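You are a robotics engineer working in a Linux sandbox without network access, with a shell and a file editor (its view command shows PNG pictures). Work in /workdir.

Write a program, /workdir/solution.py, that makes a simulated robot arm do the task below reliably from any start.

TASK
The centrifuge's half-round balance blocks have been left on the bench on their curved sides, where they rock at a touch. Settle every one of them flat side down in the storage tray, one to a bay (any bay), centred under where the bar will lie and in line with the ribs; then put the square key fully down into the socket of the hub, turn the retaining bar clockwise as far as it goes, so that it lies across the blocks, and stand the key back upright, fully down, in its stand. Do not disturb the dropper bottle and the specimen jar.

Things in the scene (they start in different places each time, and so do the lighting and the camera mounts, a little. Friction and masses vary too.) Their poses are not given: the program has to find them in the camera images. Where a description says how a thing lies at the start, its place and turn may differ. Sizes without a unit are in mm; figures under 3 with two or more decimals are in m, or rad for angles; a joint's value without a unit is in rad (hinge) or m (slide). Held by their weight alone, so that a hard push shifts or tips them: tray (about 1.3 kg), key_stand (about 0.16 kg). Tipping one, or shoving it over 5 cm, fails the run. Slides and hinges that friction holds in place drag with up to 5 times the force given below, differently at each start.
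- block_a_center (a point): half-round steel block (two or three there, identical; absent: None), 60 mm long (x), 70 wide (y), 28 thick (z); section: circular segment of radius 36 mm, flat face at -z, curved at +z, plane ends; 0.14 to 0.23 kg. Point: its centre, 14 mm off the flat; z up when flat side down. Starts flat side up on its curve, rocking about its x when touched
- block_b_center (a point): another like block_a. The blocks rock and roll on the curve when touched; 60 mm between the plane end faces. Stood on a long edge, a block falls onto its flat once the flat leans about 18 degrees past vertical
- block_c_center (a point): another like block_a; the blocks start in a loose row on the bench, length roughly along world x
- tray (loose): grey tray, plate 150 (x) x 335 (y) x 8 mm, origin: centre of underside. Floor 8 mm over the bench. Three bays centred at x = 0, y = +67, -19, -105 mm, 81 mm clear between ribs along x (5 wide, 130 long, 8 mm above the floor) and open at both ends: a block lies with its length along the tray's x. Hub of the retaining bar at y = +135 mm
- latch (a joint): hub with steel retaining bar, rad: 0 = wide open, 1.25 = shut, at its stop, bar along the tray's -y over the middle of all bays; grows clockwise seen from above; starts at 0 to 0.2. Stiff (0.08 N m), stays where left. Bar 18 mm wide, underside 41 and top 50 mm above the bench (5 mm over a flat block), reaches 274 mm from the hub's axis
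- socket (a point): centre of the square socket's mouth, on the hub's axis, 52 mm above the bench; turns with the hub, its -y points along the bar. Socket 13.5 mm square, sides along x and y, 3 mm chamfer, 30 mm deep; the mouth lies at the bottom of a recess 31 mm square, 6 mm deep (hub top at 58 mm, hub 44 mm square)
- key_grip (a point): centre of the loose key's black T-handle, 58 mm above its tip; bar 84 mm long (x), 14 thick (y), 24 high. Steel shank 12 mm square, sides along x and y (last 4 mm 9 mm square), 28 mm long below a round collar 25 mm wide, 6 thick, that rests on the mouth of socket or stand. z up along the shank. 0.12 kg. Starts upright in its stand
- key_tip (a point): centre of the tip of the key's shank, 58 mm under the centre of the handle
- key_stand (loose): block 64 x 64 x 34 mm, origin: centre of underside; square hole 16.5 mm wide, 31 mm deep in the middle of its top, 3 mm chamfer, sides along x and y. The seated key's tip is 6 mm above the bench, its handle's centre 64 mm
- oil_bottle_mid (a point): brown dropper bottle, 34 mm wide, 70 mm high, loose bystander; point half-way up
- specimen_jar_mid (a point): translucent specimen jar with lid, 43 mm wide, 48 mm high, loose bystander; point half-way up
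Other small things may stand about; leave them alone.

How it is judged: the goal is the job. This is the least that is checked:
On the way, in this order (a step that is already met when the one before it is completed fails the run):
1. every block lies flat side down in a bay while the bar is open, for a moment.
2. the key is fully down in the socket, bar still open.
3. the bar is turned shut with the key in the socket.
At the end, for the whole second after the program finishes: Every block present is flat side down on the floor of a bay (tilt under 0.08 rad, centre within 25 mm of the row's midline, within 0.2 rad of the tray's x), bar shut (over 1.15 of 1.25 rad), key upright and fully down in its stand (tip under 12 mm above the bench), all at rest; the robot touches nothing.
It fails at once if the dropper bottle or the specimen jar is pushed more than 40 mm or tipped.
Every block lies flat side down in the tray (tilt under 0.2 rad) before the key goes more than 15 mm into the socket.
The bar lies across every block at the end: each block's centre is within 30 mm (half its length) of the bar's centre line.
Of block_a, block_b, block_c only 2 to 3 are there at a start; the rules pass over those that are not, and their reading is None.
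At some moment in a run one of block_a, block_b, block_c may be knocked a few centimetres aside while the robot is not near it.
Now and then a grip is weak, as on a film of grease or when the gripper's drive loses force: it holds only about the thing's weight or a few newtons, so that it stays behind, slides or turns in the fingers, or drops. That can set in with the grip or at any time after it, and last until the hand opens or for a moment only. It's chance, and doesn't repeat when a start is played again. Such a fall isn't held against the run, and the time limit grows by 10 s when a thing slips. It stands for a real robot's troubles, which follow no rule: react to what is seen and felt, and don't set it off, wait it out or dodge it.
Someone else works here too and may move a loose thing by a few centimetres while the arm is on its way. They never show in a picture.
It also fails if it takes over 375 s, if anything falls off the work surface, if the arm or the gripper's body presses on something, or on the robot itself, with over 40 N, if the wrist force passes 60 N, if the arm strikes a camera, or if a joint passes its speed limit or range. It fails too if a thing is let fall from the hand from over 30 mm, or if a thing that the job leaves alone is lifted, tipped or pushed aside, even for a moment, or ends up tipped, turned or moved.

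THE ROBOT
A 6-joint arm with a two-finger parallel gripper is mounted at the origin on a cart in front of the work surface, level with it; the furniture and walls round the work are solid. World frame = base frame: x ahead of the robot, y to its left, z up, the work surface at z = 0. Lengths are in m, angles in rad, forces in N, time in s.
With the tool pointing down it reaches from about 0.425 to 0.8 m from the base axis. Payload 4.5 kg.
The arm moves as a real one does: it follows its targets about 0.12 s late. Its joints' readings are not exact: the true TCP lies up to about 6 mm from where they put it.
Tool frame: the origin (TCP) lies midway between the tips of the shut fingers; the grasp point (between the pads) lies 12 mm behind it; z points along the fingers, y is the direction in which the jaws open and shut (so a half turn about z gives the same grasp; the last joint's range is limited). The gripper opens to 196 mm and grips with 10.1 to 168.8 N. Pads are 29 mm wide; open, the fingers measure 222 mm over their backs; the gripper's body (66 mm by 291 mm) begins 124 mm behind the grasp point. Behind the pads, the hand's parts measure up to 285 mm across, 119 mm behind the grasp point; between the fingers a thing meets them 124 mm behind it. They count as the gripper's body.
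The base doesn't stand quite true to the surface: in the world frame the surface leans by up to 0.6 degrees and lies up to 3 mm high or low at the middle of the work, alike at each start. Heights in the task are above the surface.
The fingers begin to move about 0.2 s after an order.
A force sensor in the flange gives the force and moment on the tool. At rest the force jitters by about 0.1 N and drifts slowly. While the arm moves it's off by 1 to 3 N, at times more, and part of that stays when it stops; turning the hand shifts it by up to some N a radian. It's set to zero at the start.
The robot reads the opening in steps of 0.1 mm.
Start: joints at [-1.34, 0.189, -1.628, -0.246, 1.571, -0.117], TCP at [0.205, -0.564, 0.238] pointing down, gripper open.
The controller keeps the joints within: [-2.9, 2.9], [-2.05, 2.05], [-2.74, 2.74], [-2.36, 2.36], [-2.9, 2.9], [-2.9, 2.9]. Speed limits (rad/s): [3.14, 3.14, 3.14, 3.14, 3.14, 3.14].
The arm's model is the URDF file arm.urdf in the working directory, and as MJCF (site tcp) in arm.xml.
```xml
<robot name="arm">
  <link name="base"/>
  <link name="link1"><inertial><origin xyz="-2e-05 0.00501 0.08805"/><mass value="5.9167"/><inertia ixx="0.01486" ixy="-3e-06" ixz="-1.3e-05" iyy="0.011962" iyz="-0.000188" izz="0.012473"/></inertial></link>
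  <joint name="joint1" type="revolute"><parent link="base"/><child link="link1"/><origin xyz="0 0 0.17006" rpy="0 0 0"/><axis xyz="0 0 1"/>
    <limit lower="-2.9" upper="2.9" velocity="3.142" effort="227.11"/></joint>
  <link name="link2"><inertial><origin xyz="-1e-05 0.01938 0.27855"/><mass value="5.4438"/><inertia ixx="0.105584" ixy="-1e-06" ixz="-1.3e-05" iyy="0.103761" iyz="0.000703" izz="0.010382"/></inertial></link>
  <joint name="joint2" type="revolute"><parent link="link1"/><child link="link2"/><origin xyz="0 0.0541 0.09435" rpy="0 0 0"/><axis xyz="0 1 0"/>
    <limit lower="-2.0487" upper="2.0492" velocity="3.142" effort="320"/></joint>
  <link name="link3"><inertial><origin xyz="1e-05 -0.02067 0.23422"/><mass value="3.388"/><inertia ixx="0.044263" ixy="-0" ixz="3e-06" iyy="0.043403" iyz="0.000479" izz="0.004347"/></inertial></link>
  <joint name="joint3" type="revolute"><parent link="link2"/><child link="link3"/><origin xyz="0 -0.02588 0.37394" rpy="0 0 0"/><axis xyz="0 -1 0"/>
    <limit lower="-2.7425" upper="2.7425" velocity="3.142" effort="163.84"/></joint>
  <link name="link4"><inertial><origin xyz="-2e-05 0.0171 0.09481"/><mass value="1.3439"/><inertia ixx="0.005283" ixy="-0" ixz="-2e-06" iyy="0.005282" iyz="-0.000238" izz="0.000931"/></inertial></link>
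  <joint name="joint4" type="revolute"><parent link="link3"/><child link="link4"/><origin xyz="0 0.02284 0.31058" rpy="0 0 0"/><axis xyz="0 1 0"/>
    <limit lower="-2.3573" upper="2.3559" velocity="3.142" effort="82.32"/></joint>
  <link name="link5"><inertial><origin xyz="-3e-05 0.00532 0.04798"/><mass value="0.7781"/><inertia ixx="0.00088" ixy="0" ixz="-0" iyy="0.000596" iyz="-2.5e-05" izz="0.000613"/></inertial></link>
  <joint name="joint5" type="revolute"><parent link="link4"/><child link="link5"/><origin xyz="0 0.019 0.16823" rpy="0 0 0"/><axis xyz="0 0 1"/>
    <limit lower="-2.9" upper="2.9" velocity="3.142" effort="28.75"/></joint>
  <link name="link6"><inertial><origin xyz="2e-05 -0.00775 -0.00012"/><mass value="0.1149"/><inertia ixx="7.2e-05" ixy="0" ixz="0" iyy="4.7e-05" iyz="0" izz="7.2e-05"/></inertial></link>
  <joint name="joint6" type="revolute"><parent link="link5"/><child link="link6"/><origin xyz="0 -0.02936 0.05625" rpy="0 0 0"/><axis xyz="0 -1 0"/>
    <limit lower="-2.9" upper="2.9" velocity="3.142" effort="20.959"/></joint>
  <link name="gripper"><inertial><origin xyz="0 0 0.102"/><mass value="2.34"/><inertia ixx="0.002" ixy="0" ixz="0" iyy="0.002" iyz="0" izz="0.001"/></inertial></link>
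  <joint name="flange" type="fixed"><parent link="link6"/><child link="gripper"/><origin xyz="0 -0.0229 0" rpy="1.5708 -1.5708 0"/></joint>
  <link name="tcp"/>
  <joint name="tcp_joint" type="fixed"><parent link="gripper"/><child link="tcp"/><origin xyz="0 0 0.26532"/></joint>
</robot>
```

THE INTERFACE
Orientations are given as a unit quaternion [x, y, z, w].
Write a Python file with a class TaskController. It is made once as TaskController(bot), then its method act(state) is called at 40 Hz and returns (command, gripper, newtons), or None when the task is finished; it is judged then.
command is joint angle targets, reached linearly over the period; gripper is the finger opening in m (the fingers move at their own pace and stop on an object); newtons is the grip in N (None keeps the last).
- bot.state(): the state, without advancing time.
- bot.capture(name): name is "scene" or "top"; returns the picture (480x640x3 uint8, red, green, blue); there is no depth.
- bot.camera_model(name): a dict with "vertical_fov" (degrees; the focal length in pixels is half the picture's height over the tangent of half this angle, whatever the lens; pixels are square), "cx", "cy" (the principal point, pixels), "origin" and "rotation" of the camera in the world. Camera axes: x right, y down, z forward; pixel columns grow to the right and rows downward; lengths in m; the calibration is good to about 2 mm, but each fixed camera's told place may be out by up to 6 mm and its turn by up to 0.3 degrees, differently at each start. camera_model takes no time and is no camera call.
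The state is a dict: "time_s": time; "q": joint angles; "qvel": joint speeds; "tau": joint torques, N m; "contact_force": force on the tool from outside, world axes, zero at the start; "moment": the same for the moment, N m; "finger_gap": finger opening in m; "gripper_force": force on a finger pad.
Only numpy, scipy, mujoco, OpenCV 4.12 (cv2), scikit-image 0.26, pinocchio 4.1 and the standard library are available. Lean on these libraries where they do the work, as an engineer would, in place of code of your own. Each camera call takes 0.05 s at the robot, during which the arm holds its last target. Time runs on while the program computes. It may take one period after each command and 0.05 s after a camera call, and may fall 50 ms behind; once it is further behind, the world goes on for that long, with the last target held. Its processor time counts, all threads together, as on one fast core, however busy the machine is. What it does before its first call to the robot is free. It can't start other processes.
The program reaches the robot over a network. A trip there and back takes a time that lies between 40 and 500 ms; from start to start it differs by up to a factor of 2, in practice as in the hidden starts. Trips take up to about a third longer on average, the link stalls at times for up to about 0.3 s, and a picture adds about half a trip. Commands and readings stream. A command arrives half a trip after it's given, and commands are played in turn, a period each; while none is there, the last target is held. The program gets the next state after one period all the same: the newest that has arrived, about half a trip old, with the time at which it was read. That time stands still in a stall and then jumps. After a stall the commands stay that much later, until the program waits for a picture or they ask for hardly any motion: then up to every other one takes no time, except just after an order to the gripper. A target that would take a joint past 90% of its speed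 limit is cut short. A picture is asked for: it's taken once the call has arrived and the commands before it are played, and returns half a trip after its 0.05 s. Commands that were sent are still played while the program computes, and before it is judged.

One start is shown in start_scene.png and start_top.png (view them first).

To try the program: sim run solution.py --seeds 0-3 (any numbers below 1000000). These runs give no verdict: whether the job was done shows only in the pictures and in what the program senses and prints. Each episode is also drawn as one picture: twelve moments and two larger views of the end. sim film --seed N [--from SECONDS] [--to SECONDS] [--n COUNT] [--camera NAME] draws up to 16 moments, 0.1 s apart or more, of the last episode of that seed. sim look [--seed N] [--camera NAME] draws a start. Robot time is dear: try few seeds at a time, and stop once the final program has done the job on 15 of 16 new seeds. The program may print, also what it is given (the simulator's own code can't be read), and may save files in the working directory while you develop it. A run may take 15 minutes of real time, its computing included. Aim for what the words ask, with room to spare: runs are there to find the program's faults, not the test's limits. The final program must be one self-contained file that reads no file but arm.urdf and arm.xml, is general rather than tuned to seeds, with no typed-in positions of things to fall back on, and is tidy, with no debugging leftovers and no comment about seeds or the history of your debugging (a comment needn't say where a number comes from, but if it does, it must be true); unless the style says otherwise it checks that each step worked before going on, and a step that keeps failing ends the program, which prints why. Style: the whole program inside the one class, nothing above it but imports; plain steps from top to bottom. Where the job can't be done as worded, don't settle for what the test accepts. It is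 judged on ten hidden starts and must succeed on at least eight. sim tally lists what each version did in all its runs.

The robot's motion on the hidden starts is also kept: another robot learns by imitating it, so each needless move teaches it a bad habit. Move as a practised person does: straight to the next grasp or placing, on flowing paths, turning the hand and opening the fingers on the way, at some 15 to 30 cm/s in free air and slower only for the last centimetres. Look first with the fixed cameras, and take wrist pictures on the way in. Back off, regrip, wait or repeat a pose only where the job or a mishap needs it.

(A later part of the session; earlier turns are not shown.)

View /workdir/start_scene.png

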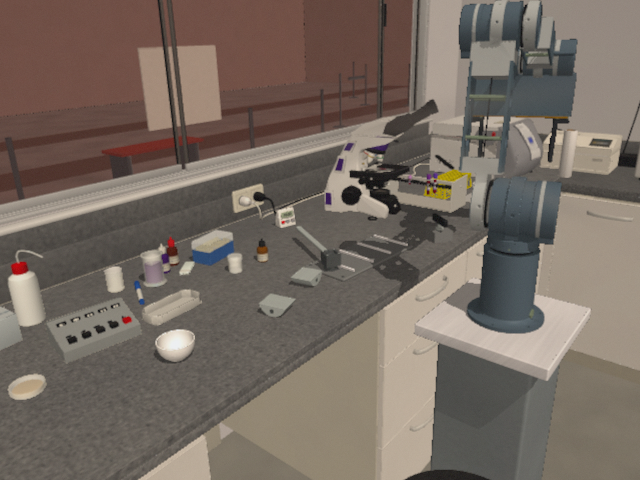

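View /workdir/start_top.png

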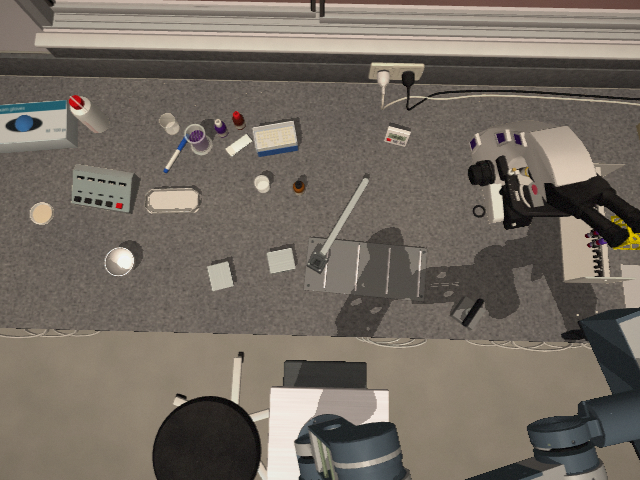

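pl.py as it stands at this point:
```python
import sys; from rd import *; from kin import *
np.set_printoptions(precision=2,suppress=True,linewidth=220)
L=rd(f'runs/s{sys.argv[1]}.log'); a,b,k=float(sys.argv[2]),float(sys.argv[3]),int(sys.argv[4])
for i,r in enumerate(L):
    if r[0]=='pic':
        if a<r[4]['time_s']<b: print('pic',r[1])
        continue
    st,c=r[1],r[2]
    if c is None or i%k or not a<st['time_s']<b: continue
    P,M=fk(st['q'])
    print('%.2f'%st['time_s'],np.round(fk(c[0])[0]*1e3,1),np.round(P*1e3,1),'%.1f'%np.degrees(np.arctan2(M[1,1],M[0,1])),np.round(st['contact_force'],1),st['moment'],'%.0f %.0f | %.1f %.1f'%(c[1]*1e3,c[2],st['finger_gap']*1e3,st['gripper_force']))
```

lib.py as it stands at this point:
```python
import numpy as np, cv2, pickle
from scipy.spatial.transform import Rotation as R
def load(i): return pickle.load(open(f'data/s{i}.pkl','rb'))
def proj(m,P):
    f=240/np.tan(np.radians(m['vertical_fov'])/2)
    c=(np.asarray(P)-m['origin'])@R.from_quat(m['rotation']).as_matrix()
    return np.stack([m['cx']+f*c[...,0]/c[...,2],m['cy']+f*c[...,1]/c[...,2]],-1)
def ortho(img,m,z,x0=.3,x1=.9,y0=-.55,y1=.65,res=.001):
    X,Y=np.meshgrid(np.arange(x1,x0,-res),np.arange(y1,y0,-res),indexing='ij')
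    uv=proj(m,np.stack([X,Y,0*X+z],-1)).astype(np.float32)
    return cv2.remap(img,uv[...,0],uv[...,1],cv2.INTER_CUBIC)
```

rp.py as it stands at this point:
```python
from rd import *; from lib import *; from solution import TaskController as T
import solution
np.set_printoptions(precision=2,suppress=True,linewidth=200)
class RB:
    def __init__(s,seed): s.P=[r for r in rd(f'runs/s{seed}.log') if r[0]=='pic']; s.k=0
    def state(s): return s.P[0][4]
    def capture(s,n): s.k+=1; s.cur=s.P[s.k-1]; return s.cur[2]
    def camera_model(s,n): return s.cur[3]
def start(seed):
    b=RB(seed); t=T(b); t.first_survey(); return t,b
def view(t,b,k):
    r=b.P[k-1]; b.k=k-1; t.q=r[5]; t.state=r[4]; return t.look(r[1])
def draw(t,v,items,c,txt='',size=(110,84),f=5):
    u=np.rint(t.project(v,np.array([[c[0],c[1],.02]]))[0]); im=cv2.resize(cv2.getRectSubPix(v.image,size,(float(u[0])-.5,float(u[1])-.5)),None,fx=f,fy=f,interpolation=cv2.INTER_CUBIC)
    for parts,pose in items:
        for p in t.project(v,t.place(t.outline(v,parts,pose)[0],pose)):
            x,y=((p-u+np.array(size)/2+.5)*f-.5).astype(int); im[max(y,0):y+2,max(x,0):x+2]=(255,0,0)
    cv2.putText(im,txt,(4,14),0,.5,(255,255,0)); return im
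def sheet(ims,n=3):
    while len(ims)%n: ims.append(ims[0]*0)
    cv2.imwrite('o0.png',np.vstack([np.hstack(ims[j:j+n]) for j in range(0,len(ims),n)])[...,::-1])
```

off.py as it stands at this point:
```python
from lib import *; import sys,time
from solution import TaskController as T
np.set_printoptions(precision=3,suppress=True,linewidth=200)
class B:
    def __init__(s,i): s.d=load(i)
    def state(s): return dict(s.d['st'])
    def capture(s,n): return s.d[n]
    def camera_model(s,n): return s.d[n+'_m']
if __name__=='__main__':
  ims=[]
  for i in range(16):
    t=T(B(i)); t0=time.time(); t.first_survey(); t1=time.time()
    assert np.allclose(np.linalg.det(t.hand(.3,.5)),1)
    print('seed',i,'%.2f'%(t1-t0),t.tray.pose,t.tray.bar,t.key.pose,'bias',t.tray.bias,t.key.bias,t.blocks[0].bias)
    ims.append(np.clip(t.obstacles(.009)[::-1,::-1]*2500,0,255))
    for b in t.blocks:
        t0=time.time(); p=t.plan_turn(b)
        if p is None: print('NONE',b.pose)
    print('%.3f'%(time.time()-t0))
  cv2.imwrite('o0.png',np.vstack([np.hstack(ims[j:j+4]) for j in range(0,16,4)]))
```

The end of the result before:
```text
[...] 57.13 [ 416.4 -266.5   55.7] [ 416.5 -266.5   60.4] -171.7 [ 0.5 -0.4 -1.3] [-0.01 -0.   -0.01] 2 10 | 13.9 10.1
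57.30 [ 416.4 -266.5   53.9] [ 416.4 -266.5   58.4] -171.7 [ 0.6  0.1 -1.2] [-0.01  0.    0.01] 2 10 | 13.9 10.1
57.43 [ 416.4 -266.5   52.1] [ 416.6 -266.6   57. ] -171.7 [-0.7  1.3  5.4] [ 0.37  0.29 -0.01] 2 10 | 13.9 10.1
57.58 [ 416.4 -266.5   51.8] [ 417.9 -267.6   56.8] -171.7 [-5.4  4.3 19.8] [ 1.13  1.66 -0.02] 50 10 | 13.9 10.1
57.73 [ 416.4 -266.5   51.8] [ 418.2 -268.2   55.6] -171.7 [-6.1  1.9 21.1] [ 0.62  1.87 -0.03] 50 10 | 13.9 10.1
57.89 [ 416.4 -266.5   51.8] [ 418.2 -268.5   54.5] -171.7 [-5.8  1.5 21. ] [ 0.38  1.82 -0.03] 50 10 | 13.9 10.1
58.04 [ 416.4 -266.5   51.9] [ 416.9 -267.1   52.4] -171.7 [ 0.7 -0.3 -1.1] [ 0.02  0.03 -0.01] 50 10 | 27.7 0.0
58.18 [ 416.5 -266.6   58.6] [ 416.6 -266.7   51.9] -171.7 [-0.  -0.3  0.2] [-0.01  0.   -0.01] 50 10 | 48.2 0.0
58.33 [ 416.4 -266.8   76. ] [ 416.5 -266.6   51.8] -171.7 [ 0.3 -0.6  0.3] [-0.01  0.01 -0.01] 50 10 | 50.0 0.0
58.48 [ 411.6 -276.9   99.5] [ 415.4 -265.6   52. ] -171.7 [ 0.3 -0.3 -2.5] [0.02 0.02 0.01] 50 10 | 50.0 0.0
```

```bash
cd /workdir; python3 pl.py 2 17.2 20.6 3
```

```text
pic top
17.54 [ 517.1 -407.7   80.9] [ 517.3 -408.    81.6] 170.4 [-0.5 -0.8 -1.6] [ 0.01 -0.01  0.  ] 48 30 | 59.9 30.0
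17.63 [ 517.1 -407.7   79.4] [ 517.3 -407.9   81.5] 170.4 [-0.8 -1.1 -1.8] [0.   0.01 0.03] 48 30 | 59.9 30.0
17.72 [ 517.2 -407.7   74.4] [ 517.2 -407.9   81.3] 170.4 [-0.6 -0.9 -1.7] [0.01 0.01 0.02] 48 30 | 59.9 30.0
17.78 [ 517.2 -407.7   65.7] [ 517.2 -407.8   81.2] 170.4 [-0.9 -1.  -1.6] [ 0.01 -0.01  0.01] 48 10 | 59.9 30.0
17.87 [ 517.1 -407.6   55.4] [ 517.2 -407.8   81.1] 170.4 [-0.2 -0.5 -1.6] [0.   0.   0.02] 48 10 | 59.9 30.0
17.93 [ 517.  -407.5   46.5] [ 517.2 -407.8   80.9] 170.4 [-0.9 -1.  -1. ] [0.02 0.02 0.03] 48 10 | 59.9 30.0
18.02 [ 517.  -407.4   39.3] [ 517.3 -407.9   79.6] 170.4 [-1.1 -1.6 -0.1] [0.01 0.01 0.02] 48 10 | 59.9 30.0
18.08 [ 517.  -407.4   33.6] [ 517.4 -408.    76.7] 170.4 [-0.  -0.9 -0.7] [-0.02 -0.04  0.01] 48 10 | 59.9 10.2
18.17 [ 517.  -407.4   29.3] [ 517.3 -407.9   71.3] 170.4 [ 0.1 -1.2  0.3] [0.02 0.02 0.01] 48 10 | 59.9 10.1
18.23 [ 516.9 -407.4   26.2] [ 517.4 -408.    64.5] 170.4 [ 0.5 -1.3 -0.3] [-0.03 -0.01  0.02] 48 10 | 59.9 10.1
18.30 [ 516.9 -407.4   23.8] [ 517.1 -407.7   56.1] 170.4 [-0.6 -0.4 -1. ] [-0.   -0.    0.02] 48 10 | 59.9 10.1
18.38 [ 516.9 -407.4   21.6] [ 516.7 -407.3   46.2] 170.4 [ 0.3 -1.7 -2.1] [0.01 0.   0.01] 48 10 | 59.9 10.1
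18.47 [ 516.9 -407.4   19.5] [ 516.7 -407.2   38.4] 170.4 [-0.2 -0.1 -1.2] [ 0.01 -0.    0.02] 48 10 | 59.9 10.1
18.55 [ 516.9 -407.4   17.9] [ 516.8 -407.3   32.5] 170.4 [-0.8  0.1 -3.2] [ 0.01 -0.02  0.02] 48 10 | 59.9 10.1
18.60 [ 516.9 -407.4   17.2] [ 516.8 -407.3   29.7] 170.4 [-0.5 -0.7 -2.7] [0.01 0.01 0.02] 48 10 | 59.9 10.1
18.68 [ 516.9 -407.4   17. ] [ 517.3 -407.6   27. ] 170.4 [-2.2  0.4  5.6] [-0.   -0.68  0.1 ] 48 10 | 59.9 10.1
18.75 [ 516.9 -407.4   17. ] [ 518.6 -408.8   26.4] 170.4 [-4.4  1.7 12. ] [-0.21 -1.3   0.17] 84 10 | 59.9 10.1
18.82 [ 516.9 -407.4   17. ] [ 519.8 -409.6   25.9] 170.4 [-5.9  3.  17.7] [-0.29 -1.8   0.22] 84 10 | 59.9 10.1
18.90 [ 516.9 -407.4   17. ] [ 521.  -410.5   25.3] 170.4 [-8.3  3.9 23.3] [-0.36 -2.3   0.29] 84 10 | 59.9 10.1
18.97 [ 516.9 -407.4   17. ] [ 521.8 -411.    25. ] 170.4 [-9.   5.  26.3] [-0.39 -2.58  0.34] 84 10 | 59.9 10.1
18.97 [ 516.9 -407.4   17. ] [ 521.8 -411.    25. ] 170.4 [-9.   5.  26.3] [-0.39 -2.58  0.34] 84 10 | 59.9 10.1
19.14 [ 516.9 -407.4   17. ] [ 522.5 -411.5   24.7] 170.4 [-10.4   4.8  28.3] [-0.39 -2.67  0.38] 84 10 | 59.9 10.1
19.22 [ 516.9 -407.4   17. ] [ 522.5 -411.5   24.7] 170.4 [-9.6  4.5 27.6] [-0.45 -2.73  0.34] 84 10 | 59.9 10.1
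19.30 [ 516.9 -407.4   17. ] [ 522.6 -411.6   24.7] 170.4 [-4.4  1.7 26.8] [-0.75 -3.03  0.14] 84 10 | 66.1 0.0
19.37 [ 516.9 -407.4   17.3] [ 522.6 -411.6   24.7] 170.4 [-4.5  1.2 26.8] [-0.76 -3.05  0.13] 84 10 | 77.9 0.0
19.43 [ 516.9 -407.4   18.8] [ 522.6 -411.6   24.7] 170.4 [-4.6  1.5 26.7] [-0.77 -3.06  0.14] 84 10 | 82.3 0.0
19.51 [ 517.  -407.4   22.4] [ 522.6 -411.6   24.7] 170.4 [-4.6  1.8 26.9] [-0.77 -3.05  0.14] 84 10 | 83.8 0.0
19.60 [ 517.  -407.5   28.6] [ 522.6 -411.6   24.7] 170.4 [-4.7  1.8 26.8] [-0.76 -3.05  0.13] 84 10 | 84.0 0.0
19.64 [ 517.  -407.5   36.6] [ 522.6 -411.6   24.7] 170.4 [-4.6  1.8 26.5] [-0.75 -3.06  0.13] 84 10 | 84.0 0.0
19.75 [ 517.  -407.5   45.5] [ 522.6 -411.6   24.7] 170.4 [-4.7  1.5 26.8] [-0.75 -3.05  0.13] 84 10 | 84.0 0.0
19.82 [ 517.1 -407.5   54.5] [ 522.6 -411.6   24.7] 170.4 [-4.6  1.5 26.7] [-0.77 -3.06  0.15] 84 10 | 84.0 0.0
19.88 [ 517.1 -407.5   63.5] [ 522.5 -411.4   24.8] 170.3 [ 4.2 -3.3 21.2] [-1.28 -3.68 -0.17] 84 10 | 84.0 0.0
19.93 [ 517.1 -407.5   72.5] [ 521.9 -410.8   25.1] 170.3 [ 3.3 -3.5 16. ] [-1.06 -2.84 -0.16] 100 10 | 84.0 0.0
20.03 [ 517.1 -406.6   81.3] [ 518.9 -408.4   26.6] 170.3 [-0.3 -1.3  1.3] [-0.06 -0.24  0.01] 100 10 | 84.0 0.0
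20.12 [ 517.1 -402.9   89.4] [ 516.4 -406.7   31. ] 170.3 [-0.6 -0.3 -2.2] [0.07 0.06 0.01] 100 10 | 84.0 0.0
20.19 [ 517.4 -394.2   95.7] [ 516.6 -406.8   39.5] 170.3 [-0.1 -0.5 -0.5] [-0.   -0.01  0.02] 100 10 | 84.0 0.0
20.27 [ 517.8 -380.    99.8] [ 517.  -407.2   49.8] 170.3 [-0.2 -0.6 -0.6] [-0.01 -0.01 -0.  ] 100 10 | 84.0 0.0
20.35 [ 518.2 -361.7  102. ] [ 517.  -407.3   58.9] 170.3 [-0.3 -1.8 -0.6] [-0.   -0.02  0.02] 100 10 | 84.0 0.0
20.42 [ 518.6 -341.7  103.1] [ 517.  -407.3   66.9] 170.3 [-1.  -1.2 -0.2] [-0.   -0.02  0.02] 100 10 | 84.0 0.0
20.48 [ 518.9 -321.5  103.8] [ 516.9 -407.    74.8] 170.3 [-0.2 -0.4 -0.1] [-0.06 -0.04  0.01] 100 10 | 84.0 0.0
20.55 [ 519.3 -301.2  104.3] [ 516.7 -405.4   82.5] 170.3 [-0.4 -2.3 -0.5] [-0.15 -0.03  0.01] 100 10 | 90.2 0.0
```

```bash
cd /workdir; python3 - <<'E'
from lib import *
d=load(7)
def crop(c,x0,y0,w,h,f):
    im=cv2.resize(d[c][y0:y0+h,x0:x0+w],None,fx=f,fy=f,interpolation=cv2.INTER_CUBIC)
    im=(255*(im/255.)**.65).astype(np.uint8)
    for i,(x,y) in enumerate([(.66,-.44),(.62,-.42),(.72,-.40),(.6,-.5)]):
        for z in np.arange(0,.351,.05):
            p=(proj(d[c+'_m'],[x,y,z])-(x0,y0)+.5)*f
            cv2.circle(im,tuple(p.astype(int)),4 if abs(z-.15)<.01 else 2,[(255,0,0),(0,255,0),(0,255,255),(255,255,0)][i],-1)
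    return im
cv2.imwrite('o0.png',np.hstack([crop('top',430,80,210,220,4),crop('scene',300,70,180,176,5)])[...,::-1])
E
```

View /workdir/o0.png

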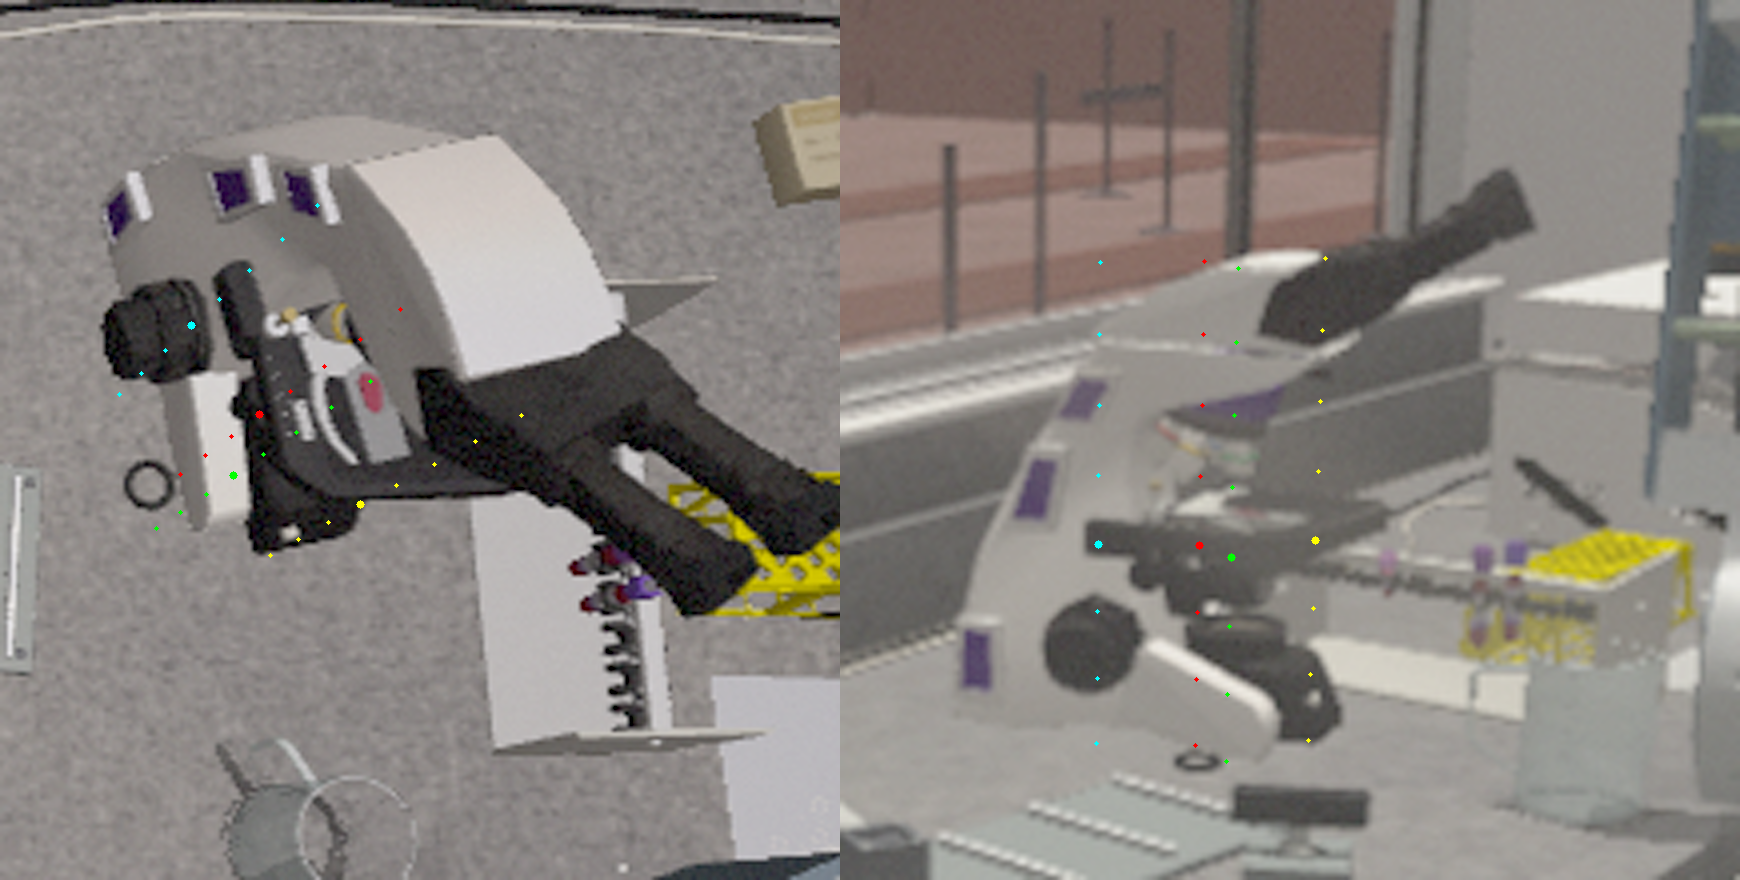

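```bash
cd /workdir; cat > t2.py <<'E'
from rp import *; from off import B
import builtins; solution.print=lambda *a:None
ims=[]
for i in range(16):
    t=T(B(i)); t.first_survey(); v=t.look('top'); im=t.sample(v.image,t.project(v,t.bench_grid(.02))).copy()
    c=t.clutter; im[c>.3]=im[c>.3]*.5+(127,0,0); m=(c>0)&(c<.3); im[m]=im[m]*.5+(0,127,0); ims.append(np.ascontiguousarray(im[::-1,::-1]))
sheet(ims,4)
for s in (0,1,2,3):
    t,b=start(s)
    for k,r in enumerate(b.P,1):
        if r[1]!='top' or k<3 or t.tcp(r[5])[1][2,2]>-.95: continue
        v=view(t,b,k); v=t.masked(v,t.mask(v,t.robot_solids(t.q)[:5])); R=[]
        c0=t.on_link(7,np.array([0,0,.006]))*(1,1,0)
        f=lambda hx,hy,r:t.fit(v,[(t.on_link(7,t.box((-hx,hx),(-hy,hy),[.006]))-c0,1)],r,(.015,.015) if r is c0 else None,turn=False)
        p,sc,seen=f(.031,.14,c0)
        if seen<.55: continue
        R=[(f(hx,hy,p)[1],hx,hy) for hx in np.arange(.029,.0331,.0005) for hy in np.arange(.136,.145,.0005)]
        print(s,k,np.array(max(R))*[1,1e3,1e3],round(seen,2))
E
python3 t2.py
```

View /workdir/o0.png

```text
1 3 [  0.736  31.5   138.   ] 0.68
1 5 [  0.722  31.5   138.   ] 0.72
2 10 [  0.761  31.5   139.   ] 0.65
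2 12 [  0.731  31.5   139.5  ] 0.7
3 10 [  0.643  31.    139.   ] 0.63
3 13 [  0.732  32.5   139.5  ] 0.61
3 15 [  0.752  32.5   139.5  ] 0.63
```

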